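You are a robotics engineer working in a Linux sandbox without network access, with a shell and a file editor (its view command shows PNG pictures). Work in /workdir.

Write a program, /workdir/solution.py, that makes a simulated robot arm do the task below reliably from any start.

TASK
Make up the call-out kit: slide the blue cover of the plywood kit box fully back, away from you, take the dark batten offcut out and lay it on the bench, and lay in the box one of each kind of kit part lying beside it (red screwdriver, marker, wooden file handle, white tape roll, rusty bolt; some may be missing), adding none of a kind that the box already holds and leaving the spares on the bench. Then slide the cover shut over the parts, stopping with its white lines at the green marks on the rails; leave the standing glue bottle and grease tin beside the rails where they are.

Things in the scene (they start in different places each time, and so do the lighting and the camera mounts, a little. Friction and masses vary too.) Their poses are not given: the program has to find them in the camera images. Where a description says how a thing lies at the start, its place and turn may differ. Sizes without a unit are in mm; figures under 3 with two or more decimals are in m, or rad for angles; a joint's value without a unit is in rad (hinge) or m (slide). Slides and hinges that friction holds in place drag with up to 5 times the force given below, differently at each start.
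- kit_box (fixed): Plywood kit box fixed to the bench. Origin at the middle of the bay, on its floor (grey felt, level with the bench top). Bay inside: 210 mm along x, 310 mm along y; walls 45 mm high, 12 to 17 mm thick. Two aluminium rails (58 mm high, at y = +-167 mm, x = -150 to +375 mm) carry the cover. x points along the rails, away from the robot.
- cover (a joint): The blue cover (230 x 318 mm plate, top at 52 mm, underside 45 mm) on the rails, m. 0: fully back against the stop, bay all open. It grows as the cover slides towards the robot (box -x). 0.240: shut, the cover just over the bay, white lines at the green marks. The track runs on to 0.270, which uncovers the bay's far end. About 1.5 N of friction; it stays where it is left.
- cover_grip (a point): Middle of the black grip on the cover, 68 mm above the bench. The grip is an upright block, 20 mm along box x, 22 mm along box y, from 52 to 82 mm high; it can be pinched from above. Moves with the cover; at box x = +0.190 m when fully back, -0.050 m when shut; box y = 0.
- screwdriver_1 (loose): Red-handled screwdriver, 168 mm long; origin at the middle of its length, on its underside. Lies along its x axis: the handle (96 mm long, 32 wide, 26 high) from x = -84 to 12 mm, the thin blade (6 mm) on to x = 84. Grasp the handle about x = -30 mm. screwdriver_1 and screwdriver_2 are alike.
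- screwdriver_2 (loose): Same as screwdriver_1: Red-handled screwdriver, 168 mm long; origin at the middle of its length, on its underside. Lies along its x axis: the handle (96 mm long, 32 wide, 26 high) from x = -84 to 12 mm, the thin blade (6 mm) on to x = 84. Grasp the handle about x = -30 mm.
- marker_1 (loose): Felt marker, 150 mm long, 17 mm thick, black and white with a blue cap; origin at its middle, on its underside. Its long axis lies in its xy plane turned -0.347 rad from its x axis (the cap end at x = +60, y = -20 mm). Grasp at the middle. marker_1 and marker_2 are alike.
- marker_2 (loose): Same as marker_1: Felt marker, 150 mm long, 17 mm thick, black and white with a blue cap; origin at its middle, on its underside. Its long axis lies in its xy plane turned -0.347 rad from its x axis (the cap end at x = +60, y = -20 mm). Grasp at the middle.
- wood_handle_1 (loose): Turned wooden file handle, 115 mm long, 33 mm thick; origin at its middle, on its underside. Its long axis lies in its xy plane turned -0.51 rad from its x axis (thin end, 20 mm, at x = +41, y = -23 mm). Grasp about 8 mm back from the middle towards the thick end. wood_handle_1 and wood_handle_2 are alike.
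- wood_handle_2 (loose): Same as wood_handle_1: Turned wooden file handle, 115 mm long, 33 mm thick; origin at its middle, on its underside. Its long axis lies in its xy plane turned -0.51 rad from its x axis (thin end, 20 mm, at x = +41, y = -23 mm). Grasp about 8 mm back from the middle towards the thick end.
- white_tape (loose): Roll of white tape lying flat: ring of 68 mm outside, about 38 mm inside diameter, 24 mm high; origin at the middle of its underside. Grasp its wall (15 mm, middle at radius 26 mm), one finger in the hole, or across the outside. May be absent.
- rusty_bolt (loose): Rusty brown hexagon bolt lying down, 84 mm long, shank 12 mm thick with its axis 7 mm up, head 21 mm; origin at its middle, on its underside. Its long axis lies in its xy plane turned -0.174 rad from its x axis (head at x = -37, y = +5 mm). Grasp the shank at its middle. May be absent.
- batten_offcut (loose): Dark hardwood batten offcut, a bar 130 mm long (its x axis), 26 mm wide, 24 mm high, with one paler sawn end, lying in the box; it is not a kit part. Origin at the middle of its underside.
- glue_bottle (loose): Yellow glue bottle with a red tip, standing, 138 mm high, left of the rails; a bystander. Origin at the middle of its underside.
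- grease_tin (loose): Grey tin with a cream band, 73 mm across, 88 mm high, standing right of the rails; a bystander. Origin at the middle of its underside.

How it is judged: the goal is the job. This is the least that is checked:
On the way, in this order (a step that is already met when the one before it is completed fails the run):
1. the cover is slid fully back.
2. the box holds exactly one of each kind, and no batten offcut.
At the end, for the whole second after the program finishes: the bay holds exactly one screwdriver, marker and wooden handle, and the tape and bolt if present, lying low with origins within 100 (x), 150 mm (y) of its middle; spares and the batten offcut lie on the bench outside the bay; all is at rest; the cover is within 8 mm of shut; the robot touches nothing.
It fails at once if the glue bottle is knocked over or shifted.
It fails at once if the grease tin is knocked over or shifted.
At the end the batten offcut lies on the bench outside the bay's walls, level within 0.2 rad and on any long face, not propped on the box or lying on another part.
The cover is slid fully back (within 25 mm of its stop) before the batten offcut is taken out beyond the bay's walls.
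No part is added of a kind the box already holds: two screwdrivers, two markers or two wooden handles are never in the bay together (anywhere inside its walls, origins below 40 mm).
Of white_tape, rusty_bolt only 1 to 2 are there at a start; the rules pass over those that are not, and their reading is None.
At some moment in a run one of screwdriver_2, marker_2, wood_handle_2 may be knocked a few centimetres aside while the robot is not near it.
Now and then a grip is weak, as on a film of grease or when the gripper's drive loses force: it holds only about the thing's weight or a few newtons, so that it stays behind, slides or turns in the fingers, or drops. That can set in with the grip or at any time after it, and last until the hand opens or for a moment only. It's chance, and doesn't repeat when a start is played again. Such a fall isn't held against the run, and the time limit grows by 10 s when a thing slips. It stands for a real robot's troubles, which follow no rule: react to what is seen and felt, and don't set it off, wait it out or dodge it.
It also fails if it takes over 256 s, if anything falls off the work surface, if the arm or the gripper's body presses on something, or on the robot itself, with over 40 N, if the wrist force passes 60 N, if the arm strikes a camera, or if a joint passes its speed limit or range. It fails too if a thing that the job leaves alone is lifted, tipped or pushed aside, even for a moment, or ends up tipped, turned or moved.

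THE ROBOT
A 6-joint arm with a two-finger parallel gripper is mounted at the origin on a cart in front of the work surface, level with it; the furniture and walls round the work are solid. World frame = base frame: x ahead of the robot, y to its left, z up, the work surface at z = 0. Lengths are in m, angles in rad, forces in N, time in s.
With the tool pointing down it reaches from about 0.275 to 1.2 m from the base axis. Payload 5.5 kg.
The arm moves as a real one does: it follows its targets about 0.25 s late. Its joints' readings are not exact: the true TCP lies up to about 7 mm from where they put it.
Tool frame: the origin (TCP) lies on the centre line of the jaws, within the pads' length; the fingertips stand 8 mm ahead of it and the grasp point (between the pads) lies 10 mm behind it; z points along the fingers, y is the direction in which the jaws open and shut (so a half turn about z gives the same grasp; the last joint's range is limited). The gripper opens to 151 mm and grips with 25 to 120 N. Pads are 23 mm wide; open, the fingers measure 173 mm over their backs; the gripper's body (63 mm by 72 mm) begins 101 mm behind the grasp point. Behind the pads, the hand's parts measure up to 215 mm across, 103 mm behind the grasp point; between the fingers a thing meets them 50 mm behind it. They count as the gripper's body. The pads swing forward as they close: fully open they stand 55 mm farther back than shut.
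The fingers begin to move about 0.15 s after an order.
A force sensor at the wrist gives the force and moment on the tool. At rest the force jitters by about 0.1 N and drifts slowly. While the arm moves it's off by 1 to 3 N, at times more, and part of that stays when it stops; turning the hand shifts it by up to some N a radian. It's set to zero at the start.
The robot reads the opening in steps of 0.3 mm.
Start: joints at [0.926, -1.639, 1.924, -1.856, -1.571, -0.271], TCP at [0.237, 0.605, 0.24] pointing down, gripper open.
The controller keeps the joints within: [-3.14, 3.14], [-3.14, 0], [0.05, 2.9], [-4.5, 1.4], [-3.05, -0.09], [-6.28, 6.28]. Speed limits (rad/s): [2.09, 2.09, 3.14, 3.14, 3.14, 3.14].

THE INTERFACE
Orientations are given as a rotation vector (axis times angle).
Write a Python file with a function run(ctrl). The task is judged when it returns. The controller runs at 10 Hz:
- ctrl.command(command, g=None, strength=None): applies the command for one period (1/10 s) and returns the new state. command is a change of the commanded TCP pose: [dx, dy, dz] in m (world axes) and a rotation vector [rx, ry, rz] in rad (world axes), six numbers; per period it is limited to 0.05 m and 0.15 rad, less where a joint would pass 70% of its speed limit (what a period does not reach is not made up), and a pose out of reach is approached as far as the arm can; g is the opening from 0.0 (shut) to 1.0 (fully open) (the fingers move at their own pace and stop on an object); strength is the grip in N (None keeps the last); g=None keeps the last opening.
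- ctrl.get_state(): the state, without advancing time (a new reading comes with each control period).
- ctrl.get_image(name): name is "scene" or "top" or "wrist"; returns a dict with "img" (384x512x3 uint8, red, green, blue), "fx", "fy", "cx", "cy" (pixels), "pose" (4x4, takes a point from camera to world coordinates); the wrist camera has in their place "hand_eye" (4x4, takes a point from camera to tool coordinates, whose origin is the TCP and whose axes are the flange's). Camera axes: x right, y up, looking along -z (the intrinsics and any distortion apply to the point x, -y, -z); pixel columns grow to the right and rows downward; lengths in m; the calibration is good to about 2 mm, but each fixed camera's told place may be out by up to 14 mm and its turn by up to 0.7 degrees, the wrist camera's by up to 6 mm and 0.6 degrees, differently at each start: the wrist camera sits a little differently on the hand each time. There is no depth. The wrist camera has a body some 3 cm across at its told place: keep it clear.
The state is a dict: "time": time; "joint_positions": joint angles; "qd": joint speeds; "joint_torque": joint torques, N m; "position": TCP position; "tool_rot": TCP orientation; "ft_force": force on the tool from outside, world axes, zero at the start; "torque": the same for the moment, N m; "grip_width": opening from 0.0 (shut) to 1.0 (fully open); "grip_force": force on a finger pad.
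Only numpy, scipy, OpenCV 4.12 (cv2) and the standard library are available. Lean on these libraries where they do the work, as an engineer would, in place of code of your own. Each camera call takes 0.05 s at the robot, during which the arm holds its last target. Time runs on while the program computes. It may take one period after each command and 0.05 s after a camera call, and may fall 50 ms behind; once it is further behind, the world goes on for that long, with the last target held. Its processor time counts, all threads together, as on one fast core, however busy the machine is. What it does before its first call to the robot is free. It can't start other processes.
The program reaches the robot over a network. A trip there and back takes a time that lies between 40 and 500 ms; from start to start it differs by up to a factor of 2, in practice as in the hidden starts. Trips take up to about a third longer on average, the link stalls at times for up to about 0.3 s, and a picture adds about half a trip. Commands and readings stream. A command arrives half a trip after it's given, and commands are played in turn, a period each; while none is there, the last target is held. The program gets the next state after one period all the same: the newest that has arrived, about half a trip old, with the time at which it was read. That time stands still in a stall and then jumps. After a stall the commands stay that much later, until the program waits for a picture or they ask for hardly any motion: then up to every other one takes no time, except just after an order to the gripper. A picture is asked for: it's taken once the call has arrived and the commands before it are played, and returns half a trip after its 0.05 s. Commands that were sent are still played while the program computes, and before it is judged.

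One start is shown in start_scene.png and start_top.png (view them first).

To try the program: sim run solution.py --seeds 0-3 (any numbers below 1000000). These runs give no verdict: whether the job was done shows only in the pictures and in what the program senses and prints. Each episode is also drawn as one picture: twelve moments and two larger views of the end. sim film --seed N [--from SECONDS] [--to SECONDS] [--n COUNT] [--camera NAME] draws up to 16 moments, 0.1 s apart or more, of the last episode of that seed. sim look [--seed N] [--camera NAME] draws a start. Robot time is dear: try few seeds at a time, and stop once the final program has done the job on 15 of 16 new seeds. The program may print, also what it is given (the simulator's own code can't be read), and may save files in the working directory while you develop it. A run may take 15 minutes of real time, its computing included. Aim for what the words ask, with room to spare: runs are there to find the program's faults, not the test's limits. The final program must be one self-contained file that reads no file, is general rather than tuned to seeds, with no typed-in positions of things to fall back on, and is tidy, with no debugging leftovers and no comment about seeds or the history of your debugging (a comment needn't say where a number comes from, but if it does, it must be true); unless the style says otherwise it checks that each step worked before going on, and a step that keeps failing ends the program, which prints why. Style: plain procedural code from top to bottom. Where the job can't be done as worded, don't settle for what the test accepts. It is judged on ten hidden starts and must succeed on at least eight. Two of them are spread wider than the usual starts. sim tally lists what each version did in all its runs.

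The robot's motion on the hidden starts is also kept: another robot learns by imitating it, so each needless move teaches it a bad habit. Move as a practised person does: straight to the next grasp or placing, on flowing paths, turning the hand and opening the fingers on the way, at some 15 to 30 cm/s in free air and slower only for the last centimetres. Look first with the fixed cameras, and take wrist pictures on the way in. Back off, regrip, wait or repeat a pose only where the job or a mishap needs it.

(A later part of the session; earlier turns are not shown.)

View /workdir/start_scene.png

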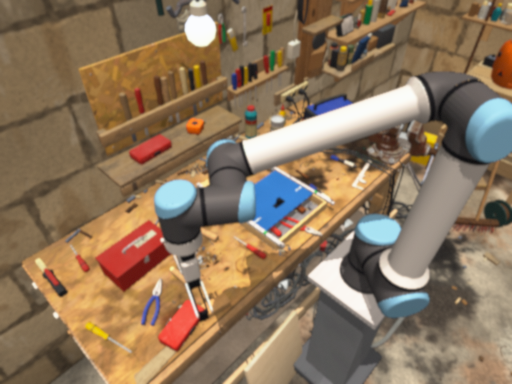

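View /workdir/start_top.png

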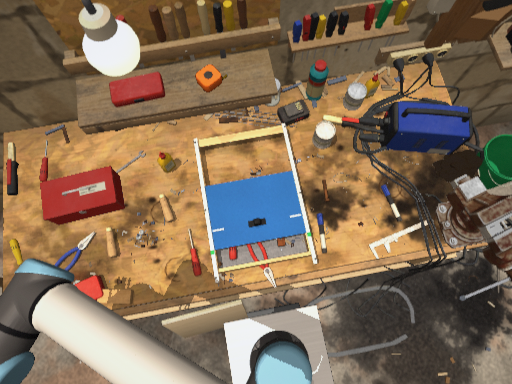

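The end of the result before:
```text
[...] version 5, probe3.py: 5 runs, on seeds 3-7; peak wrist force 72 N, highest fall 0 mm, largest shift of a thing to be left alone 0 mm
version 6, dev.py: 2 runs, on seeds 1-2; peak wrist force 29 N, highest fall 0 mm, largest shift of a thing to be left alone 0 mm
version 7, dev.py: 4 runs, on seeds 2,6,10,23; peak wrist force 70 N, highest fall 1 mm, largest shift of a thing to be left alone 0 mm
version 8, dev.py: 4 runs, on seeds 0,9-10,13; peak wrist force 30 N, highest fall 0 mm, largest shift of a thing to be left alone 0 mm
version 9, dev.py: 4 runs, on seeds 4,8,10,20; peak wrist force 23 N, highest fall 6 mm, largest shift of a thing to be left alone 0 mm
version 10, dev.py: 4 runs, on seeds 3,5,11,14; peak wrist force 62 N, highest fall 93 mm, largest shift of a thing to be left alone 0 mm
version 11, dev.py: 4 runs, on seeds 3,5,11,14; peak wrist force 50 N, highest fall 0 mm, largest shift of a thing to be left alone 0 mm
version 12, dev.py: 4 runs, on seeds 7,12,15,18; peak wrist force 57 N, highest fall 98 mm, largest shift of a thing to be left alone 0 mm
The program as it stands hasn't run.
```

```bash
cd /workdir && sed -n 261,283p solution.py; echo ......; sed -n 776,824p solution.py; grep -n "seed 12" runs.log | tail -2; tail -150 runs.log | cut -c1-220
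```

View /workdir/a.png

```text
# ================================================================ seeing the loose things
def make_template(kind):
    """Points at which a kind's colours should and should not be seen, and its outline."""
    patches, rim = [], []
    bands = KINDS[kind]["bands"]
    if kind == "tape":
        angles = np.arange(20) * np.pi / 10
        for radii, weight in (((24.5, 31), 1.0), ((8, 17), -0.6), ((38,), -0.4)):
            patches.append(([(r * np.cos(a), r * np.sin(a)) for r in radii for a in angles],
                            "white", weight))
        rim = [(r * np.cos(a), r * np.sin(a), a) for r in (21, 34) for a in angles]
    for start, end, half0, half1, colour, weight in bands:
        count = max(2, round((end - start) / 8))
        stations = np.linspace((start, half0), (end, half1), 2 * count + 1)[1::2]
        patches.append(([(s, h * k) for s, h in stations for k in (-0.7, 0, 0.7)], colour, weight))
        rim += [(s, h * k, np.pi / 2) for s, h in stations for k in (-1, 1)]
        if colour != "wood":
            flanks = [(s, (h + gap) * k) for s, h in stations for k in (-1, 1) for gap in (3, 7)]
            patches.append((flanks, colour, -0.9 * weight))
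        for s, h, way in ((start, half0, -1), (end, half1, 1)):
            next_colours = [band[4] for band in bands if band[0] < s + 4 * way < band[1]]
            if colour != "wood" and colour not in next_colours:
                beyond = [(s + way * gap, h * k) for gap in (3, 7) for k in (-0.5, 0.5)]
......
    tool = frame_of(now + 0.5 * (now - arm["pose"])) @ rigid((0, 0, 0), (np.pi, 0, 0))
    fingertip = np.array([0.0115, 0, 0.008 - setback(grip_width(arm))])
    rows = project(dict(picture, pose=arm["hand_eye"]), fingertip)[1] - 2
    return dict(picture, pose=tool @ arm["hand_eye"], rows=rows)


def look_pose(xy, z, yaw):
    """Hand pose that has this spot in the clear half of the wrist picture."""
    return compose(np.array([xy[0], xy[1], z, yaw]), (-LOOK_BACK, 0, 0, 0))


def close_fingers(arm):
    """Close on whatever is there and return the width at which the fingers stop."""
    hold(arm, 2)
    opening = grip_width(arm)
    step(arm, arm["pose"] + (0, 0, 0.0005, 0), 0.0)      # rise with the pads' forward swing
    for _ in range(25):
        time, width = arm["state"]["time"], grip_width(arm)
        hold(arm, 1)
        stopped = arm["state"]["time"] > time + 0.05 and abs(grip_width(arm) - width) < 0.0005
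        if grip_width(arm) < opening - 0.003 and (stopped or arm["state"]["grip_force"] > 0.7 * GRIP_FORCE):
            break
    return grip_width(arm)


# ================================================================ the steps of the job
def in_bay(box, thing):
    return bool(np.all(np.abs(in_frame(box, thing["pose"])) < BAY))


def survey_bench(view, box):
    """From the top picture: what stands on the bench, and the kit parts lying beside the box."""
    view = with_layers(view, box)
    clutter = find_clutter(view, box)
    standing = clutter[clutter[:, 3] > 0]
    bulky = standing[standing[:, 2] < 0.01]

    def beside_box(xy):
        aside = np.abs(in_frame(box, xy)[:, 1])
        apart = np.linalg.norm(xy[:, None] - bulky[:, :2], axis=2).min(1, initial=1) > 0.025
        return (aside > RAIL_Y + 0.008) & (aside < 0.62) & (xy[:, 0] > 0.28) & (xy[:, 0] < SHELF_X - 0.05) & apart

    return dict(box=box, walls=box_discs(box), track=free_track(view, box), standing=standing,
                litter=clutter[clutter[:, 3] == 0],
                things=[dict(thing, slope=0.0, seen_from=None) for thing in find_things(view, KIT, beside_box)])


def look_at_cover(arm, world):
    """Measure the box from just above the grip; this ties the bench and the top camera to the arm."""
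545:seed 12: ran (62.57 s, 1.09 s of it while the program computed)
657:seed 12 drawn, picture: /workdir/pics/film_59_12.png
    0.6 top scr 0.91 0.370 0.281 -0.49 | scr 0.88 0.475 0.385 -0.07 | mar 0.87 0.544 -0.307 -0.02 | han 0.84 0.481 -0.492 -0.05 | bol 0.81 0.440 -0.417 -0.19 | han 0.77 0.406 -0.278 0.40
    4.1 box [ 0.5    0.022 -0.001 -0.071] slide 0.0912
    8.7 seen bat 0.95 0.499 -0.007 -3.10 | mar 0.90 0.512 0.117 -0.10
    8.7 cover at 0.2340000000000002
    9.0 MOVE batten [ 0.499 -0.007  0.     3.179] slope 0.00 off [0.    0.    0.    3.142] open 0.048 gap 0.070 goal [ 0.6   -0.406  0.    -3.213] [ 0.13 -0.42]
    11.0 held 0.0246 F [ 3.707 -0.732  7.256] gf 30
    16.6 seen bol 0.89 0.430 -0.420 -0.22 | han 0.82 0.467 -0.495 -0.07
    16.6 MOVE bolt [ 0.43  -0.42   0.    -0.217] slope 0.00 off [-0.003  0.     0.     0.   ] open 0.034 gap 0.027 goal [ 0.533 -0.081  0.    -0.071] [ 0.04 -0.1 ]
    18.5 held 0.0089 F [-0.68  -0.165  5.657] gf 30
    20.1 TEST DROP bolt
    20.8 GLIDE lost [ 0.53  -0.08   0.033 -0.071] [1.075 0.73  1.92 ]
    The bolt slipped or was missed; looking for it.
    22.7 seen bol 0.85 0.524 -0.079 -0.34
    24.9 seen scr 0.93 0.371 0.283 -0.50 | scr 0.64 0.403 0.394 3.02
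    24.9 MOVE screwdriver [ 0.371  0.283  0.    -0.501] slope 0.00 off [-0.032  0.     0.     0.   ] open 0.048 gap 0.056 goal [ 0.498 -0.014  0.    -0.071] [ 0.    -0.036]
    26.8 held 0.0226 F [-2.096 -0.772  9.236] gf 30
    27.8 TEST DROP screwdriver
    28.5 GLIDE lost [ 0.447  0.036  0.131 -0.137] [-1.943 -0.553 -0.081]
    The screwdriver slipped or was missed; looking for it.
    30.0 seen 
    31.2 seen mar 0.80 0.512 0.117 -0.11 | scr 0.58 0.479 0.384 -0.09
    32.9 seen scr 0.82 0.357 0.147 -0.07
    32.9 MOVE screwdriver [ 0.357  0.144  0.031 -0.067] slope 0.35 off [-0.032  0.     0.     0.   ] open 0.048 gap 0.029 goal [ 0.498 -0.014  0.    -0.071] [ 0.    -0.036]
    35.0 held 0.0218 F [-1.923 -0.22   7.169] gf 30
    40.0 seen han 0.72 0.402 -0.286 0.46
    40.0 MOVE handle [ 0.402 -0.286  0.     0.456] slope 0.00 off [-0.025  0.     0.     0.   ] open 0.055 gap 0.009 goal [ 0.522  0.044  0.    -0.071] [0.02  0.024]
    41.9 held 0.0305 F [-1.104  0.927  7.005] gf 30
    43.3 TEST DROP handle
    44.2 GLIDE lost [ 0.497  0.046  0.051 -0.071] [ 0.179  0.872 -0.976]
    The handle slipped or was missed; looking for it.
    46.1 seen mar 0.90 0.512 0.117 -0.11 | han 0.90 0.480 -0.110 -0.24 | scr 0.85 0.503 -0.008 0.01
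    47.0 seen han 0.87 0.482 -0.110 -0.22 | mar 0.87 0.514 0.117 -0.11 | scr 0.84 0.504 -0.008 0.01 | bol 0.84 0.529 -0.066 -0.76
    51.8 box [ 0.5    0.022  0.001 -0.07 ] slide -0.0013
    The kit is made up and the cover is shut.
seed 12: ran (62.57 s, 1.09 s of it while the program computed)
  peaks (forces smoothed over 0.04 s; joint_speed as a share of its limit): {'wrist_N': 14.46, 'joint_speed': 0.31}
  printed:
    0.2 box [ 0.487  0.036 -0.008 -0.085] slide 0.0853
    0.5 top scr 0.90 0.500 0.331 0.08 | scr 0.87 0.493 0.384 -0.06 | mar 0.86 0.610 -0.257 0.29 | bol 0.85 0.500 0.270 0.52 | han 0.82 0.490 -0.307 -0.54 | han 0.72 0.473 -0.386 -0.21
    3.9 box [ 0.486  0.026 -0.001 -0.082] slide 0.0863
    8.3 seen bat 0.95 0.478 -0.042 -3.06 | mar 0.79 0.490 0.131 -0.16 | mar 0.36 0.590 0.117 3.04
    8.3 cover at 0.2360000000000002
    8.5 MOVE batten [ 0.478 -0.042  0.     3.224] slope 0.00 off [0.    0.    0.    3.142] open 0.048 gap 0.037 goal [ 0.473  0.469  0.    -3.224] [-0.05  0.44]
    10.6 held 0.0246 F [-1.482  0.636  8.181] gf 32
    16.6 seen bol 0.91 0.499 0.261 0.54 | scr 0.87 0.489 0.375 -0.07 | scr 0.74 0.567 0.330 0.06
    16.6 MOVE bolt [0.499 0.261 0.    0.539] slope 0.00 off [-0.003  0.     0.     0.   ] open 0.034 gap 0.019 goal [ 0.518 -0.077  0.    -0.082] [ 0.04 -0.1 ]
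    18.3 held 0.0089 F [-0.828  0.276  8.371] gf 30
    19.1 TEST DROP bolt
    19.8 GLIDE lost [0.507 0.068 0.135 0.185] [ 0.486 -0.605  0.275]
    The bolt slipped or was missed; looking for it.
    21.1 seen mar 0.79 0.489 0.131 -0.16 | bol 0.77 0.528 0.248 -2.83
    21.1 MOVE bolt [0.528 0.248 0.    3.448] slope 0.00 off [-0.003  0.     0.     3.142] open 0.034 gap 0.011 goal [ 0.508 -0.076  0.    -3.224] [ 0.03 -0.1 ]
    23.4 held 0.0089 F [-0.485  0.064  8.157] gf 30
    29.7 seen scr 0.93 0.491 0.378 -0.06 | scr 0.74 0.574 0.334 0.05
    29.7 MOVE screwdriver [ 0.491  0.378  0.    -0.06 ] slope 0.00 off [-0.032  0.     0.     0.   ] open 0.048 gap 0.021 goal [ 0.482 -0.026  0.    -0.082] [ 0.    -0.052]
    31.6 held 0.0226 F [-2.805 -0.679  8.404] gf 29
    32.9 TEST DROP screwdriver
    33.7 GLIDE lost [ 0.45  -0.014  0.111 -0.082] [-0.258  2.144  0.994]
    The screwdriver slipped or was missed; looking for it.
    35.3 seen scr 0.87 0.473 0.083 0.08 | mar 0.86 0.521 0.070 1.66 | scr 0.56 0.572 0.333 0.03
    37.8 seen han 0.87 0.493 -0.318 -0.57 | han 0.77 0.476 -0.400 -0.22
    37.8 MOVE handle [ 0.493 -0.318  0.    -0.569] slope 0.00 off [-0.01  0.    0.    0.  ] open 0.055 gap 0.024 goal [ 0.503 -0.02   0.    -0.082] [ 0.02  -0.044]
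    39.7 held 0.0302 F [-2.064  2.259  9.815] gf 30
    41.1 TEST DROP handle
    41.8 GLIDE lost [ 0.493 -0.019  0.049 -0.082] [-0.523  1.793  1.894]
    The handle slipped or was missed; looking for it.
    43.3 seen han 0.89 0.475 -0.091 0.42 | scr 0.81 0.474 0.085 0.10
    43.3 MOVE handle [ 0.478 -0.09   0.018  0.419] slope 0.29 off [0.005 0.    0.    0.   ] open 0.041 gap 0.002 goal [ 0.503 -0.02   0.    -0.082] [ 0.02  -0.044]
    45.4 held 0.0198 F [-3.498  0.858 11.291] gf 21
    The handle slipped or was missed; looking for it.
    47.8 seen han 0.85 0.475 -0.089 0.42
    47.9 MOVE handle [ 0.476 -0.09   0.018  0.419] slope 0.29 off [0.005 0.    0.    0.   ] open 0.041 gap 0.002 goal [ 0.503 -0.02   0.    -0.082] [ 0.02  -0.044]
    50.1 held 0.0201 F [-3.694  1.632 11.504] gf 22
    The handle slipped or was missed; looking for it.
    52.3 seen han 0.85 0.476 -0.089 0.43
    52.4 MOVE handle [ 0.478 -0.09   0.018  0.426] slope 0.29 off [0.005 0.    0.    0.   ] open 0.041 gap 0.002 goal [ 0.503 -0.02   0.    -0.082] [ 0.02  -0.044]
    54.4 held 0.0198 F [-3.339  0.577 10.85 ] gf 21
    The handle slipped or was missed; looking for it.
    56.6 seen han 0.85 0.475 -0.088 0.43
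    56.6 MOVE handle [ 0.477 -0.089  0.018  0.426] slope 0.29 off [0.005 0.    0.    0.   ] open 0.041 gap 0.002 goal [ 0.503 -0.02   0.    -0.082] [ 0.02  -0.044]
    58.8 held 0.0198 F [-3.866  1.366 11.759] gf 22
    The handle slipped or was missed; looking for it.
    61.2 seen han 0.84 0.477 -0.088 0.42
    Stopped: the handle could not be put in its place in 5 tries
seed 15: ran (57.78 s, 1.02 s of it while the program computed)
  peaks (forces smoothed over 0.04 s; joint_speed as a share of its limit): {'wrist_N': 26.4, 'joint_speed': 0.31}
  printed:
    0.3 box [ 0.506  0.026 -0.007 -0.108] slide 0.0617
    0.5 top scr 0.90 0.481 -0.264 0.43 | tap 0.89 0.518 -0.334 0.82 | scr 0.86 0.492 0.407 -0.23 | mar 0.82 0.380 0.276 0.19 | han 0.82 0.458 -0.204 0.18 | bol 0.80 0.514 -0.447 -0.44 | han 0.77 0.539 0.319 0.30
    4.0 box [ 0.503  0.018 -0.002 -0.115] slide 0.0637
    8.7 seen bat 0.95 0.495 -0.034 -0.28 | mar 0.85 0.506 0.124 0.01 | mar 0.39 0.607 0.124 -3.13
    8.7 cover at 0.2330000000000002
    9.1 MOVE batten [ 0.495 -0.034  0.    -0.277] slope 0.00 off [0. 0. 0. 0.] open 0.048 gap 0.053 goal [ 0.644 -0.411  0.    -0.115] [ 0.19 -0.41]
    11.3 held 0.0246 F [-3.531  0.802 14.781] gf 32
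    16.8 seen tap 0.95 0.514 -0.341 1.29 | scr 0.59 0.480 -0.271 0.41
    16.8 MOVE tape [ 0.514 -0.341  0.     1.286] slope 0.00 off [ 0.     0.     0.    -1.402] open 0.090 gap 0.019 goal [ 0.543 -0.063  0.     1.286] [ 0.05  -0.076]
    18.7 held 0.0654 F [-1.871  1.44  10.381] gf 32
    20.0 TEST DROP tape
    20.8 GLIDE lost [ 0.543 -0.063  0.027 -0.115] [-0.316  0.329  0.254]
    The tape slipped or was missed; looking for it.
    22.3 seen tap 0.92 0.559 -0.068 2.31^0.025
    24.8 seen bol 0.94 0.511 -0.457 -0.48
    24.8 MOVE bolt [ 0.511 -0.457  0.    -0.479] slope 0.00 off [-0.003  0.     0.     0.   ] open 0.034 gap 0.051 goal [ 0.461 -0.078  0.    -0.115] [-0.03 -0.1 ]
    26.7 held 0.0089 F [-0.477  0.149  6.488] gf 30
    28.4 TEST DROP bolt
    29.1 GLIDE lost [ 0.458 -0.078  0.033 -0.115] [-1.86  -0.083  2.93 ]
    The bolt slipped or was missed; looking for it.
    30.8 seen han 0.75 0.451 -0.213 0.16 | bol 0.59 0.485 -0.104 -0.34
    32.4 seen scr 0.96 0.479 -0.276 0.41 | han 0.67 0.453 -0.216 0.16
    32.4 MOVE screwdriver [ 0.479 -0.276  0.     0.411] slope 0.00 off [-0.032  0.     0.     0.   ] open 0.048 gap 0.020 goal [ 0.5   -0.002  0.    -0.115] [ 0.   -0.02]
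    34.3 held 0.0229 F [-1.754  1.103  9.32 ] gf 30
    35.5 TEST DROP screwdriver
    36.5 GLIDE lost [ 0.468  0.002  0.033 -0.115] [-0.512  1.499 -0.424]
    The screwdriver slipped or was missed; looking for it.
    38.4 seen scr 0.87 0.528 0.003 -1.77
    40.0 seen han 0.77 0.453 -0.215 0.16
    40.0 MOVE handle [ 0.453 -0.215  0.     0.157] slope 0.00 off [-0.01  0.    0.    0.  ] open 0.055 gap 0.014 goal [ 0.458 -0.021  0.    -0.115] [-0.04  -0.044]
    41.8 held 0.0307 F [-4.236  2.954 19.264] gf 30
    42.8 TEST DROP handle
    43.5 GLIDE lost [ 0.448 -0.02   0.049 -0.115] [-0.509  0.599 -0.738]
    The handle slipped or was missed; looking for it.
    45.0 seen han 0.86 0.472 -0.084 0.32 | scr 0.84 0.530 0.004 -1.65
    45.0 MOVE handle [ 0.473 -0.084  0.023  0.322] slope 0.08 off [-0.  0.  0.  0.] open 0.055 gap 0.013 goal [ 0.459 -0.013  0.    -0.115] [-0.04  -0.036]
    47.2 held 0.0285 F [-0.179  0.845  4.411] gf 30
    51.3 seen han 0.88 0.462 -0.017 -0.16 | scr 0.86 0.531 0.005 -1.62 | mar 0.83 0.507 0.125 0.01 | tap 0.80 0.564 -0.065 -1.81 | bol 0.77 0.473 -0.100 -0.57 | mar 0.39 0.608 0.125 3.13
    56.5 box [ 0.502  0.019  0.002 -0.114] slide -0.0020
    The kit is made up and the cover is shut.
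seed 18: ran (22.65 s, 0.7 s of it while the program computed)
  peaks (forces smoothed over 0.04 s; joint_speed as a share of its limit): {'wrist_N': 56.97, 'joint_speed': 0.28}
  printed:
    0.2 box [ 0.498  0.022 -0.019 -0.103] slide 0.0217
    0.5 top tap 0.88 0.504 -0.414 1.14 | scr 0.87 0.413 -0.265 -0.19 | scr 0.87 0.606 0.232 -0.37 | bol 0.83 0.632 -0.228 -0.11 | mar 0.77 0.377 0.344 -0.14 | han 0.71 0.549 0.329 -0.22 | han 0.69 0.580 -0.311 0.24
    3.9 box [ 0.493  0.011 -0.001 -0.104] slide 0.0236
    8.7 seen bat 0.95 0.473 -0.055 3.13 | mar 0.91 0.502 0.114 0.15 | mar 0.37 0.600 0.128 -3.01
    8.7 cover at 0.2350000000000002
    9.0 MOVE batten [ 0.473 -0.055  0.     3.127] slope 0.00 off [0.    0.    0.    3.142] open 0.048 gap 0.038 goal [ 0.364 -0.358  0.    -3.246] [-0.09 -0.38]
    11.0 held 0.0246 F [ 3.318 -1.973  9.077] gf 30
    15.7 seen tap 0.89 0.508 -0.434 0.18
    15.8 MOVE tape [ 0.508 -0.434  0.     0.18 ] slope 0.00 off [ 0.     0.     0.    -0.284] open 0.090 gap 0.031 goal [ 0.534 -0.07   0.     0.18 ] [ 0.05  -0.076]
    17.6 held 0.0662 F [-1.263  1.424  9.353] gf 32
    19.2 TEST DROP tape
    20.1 GLIDE lost [ 0.534 -0.07   0.018 -0.104] [ 0.764 -0.079  0.8  ]
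    The tape slipped or was missed; looking for it.
    21.2 GLIDE blocked [ 0.534 -0.07   0.018 -0.104] [ 0.277 -0.576  0.425]
    Stopped: the hand met something in what should be free air
seed 7 drawn, picture: /workdir/pics/film_59_7.png
seed 12 drawn, picture: /workdir/pics/film_59_12.png
seed 15 drawn, picture: /workdir/pics/film_59_15.png
seed 18 drawn, picture: /workdir/pics/film_59_18.png
4 run
```

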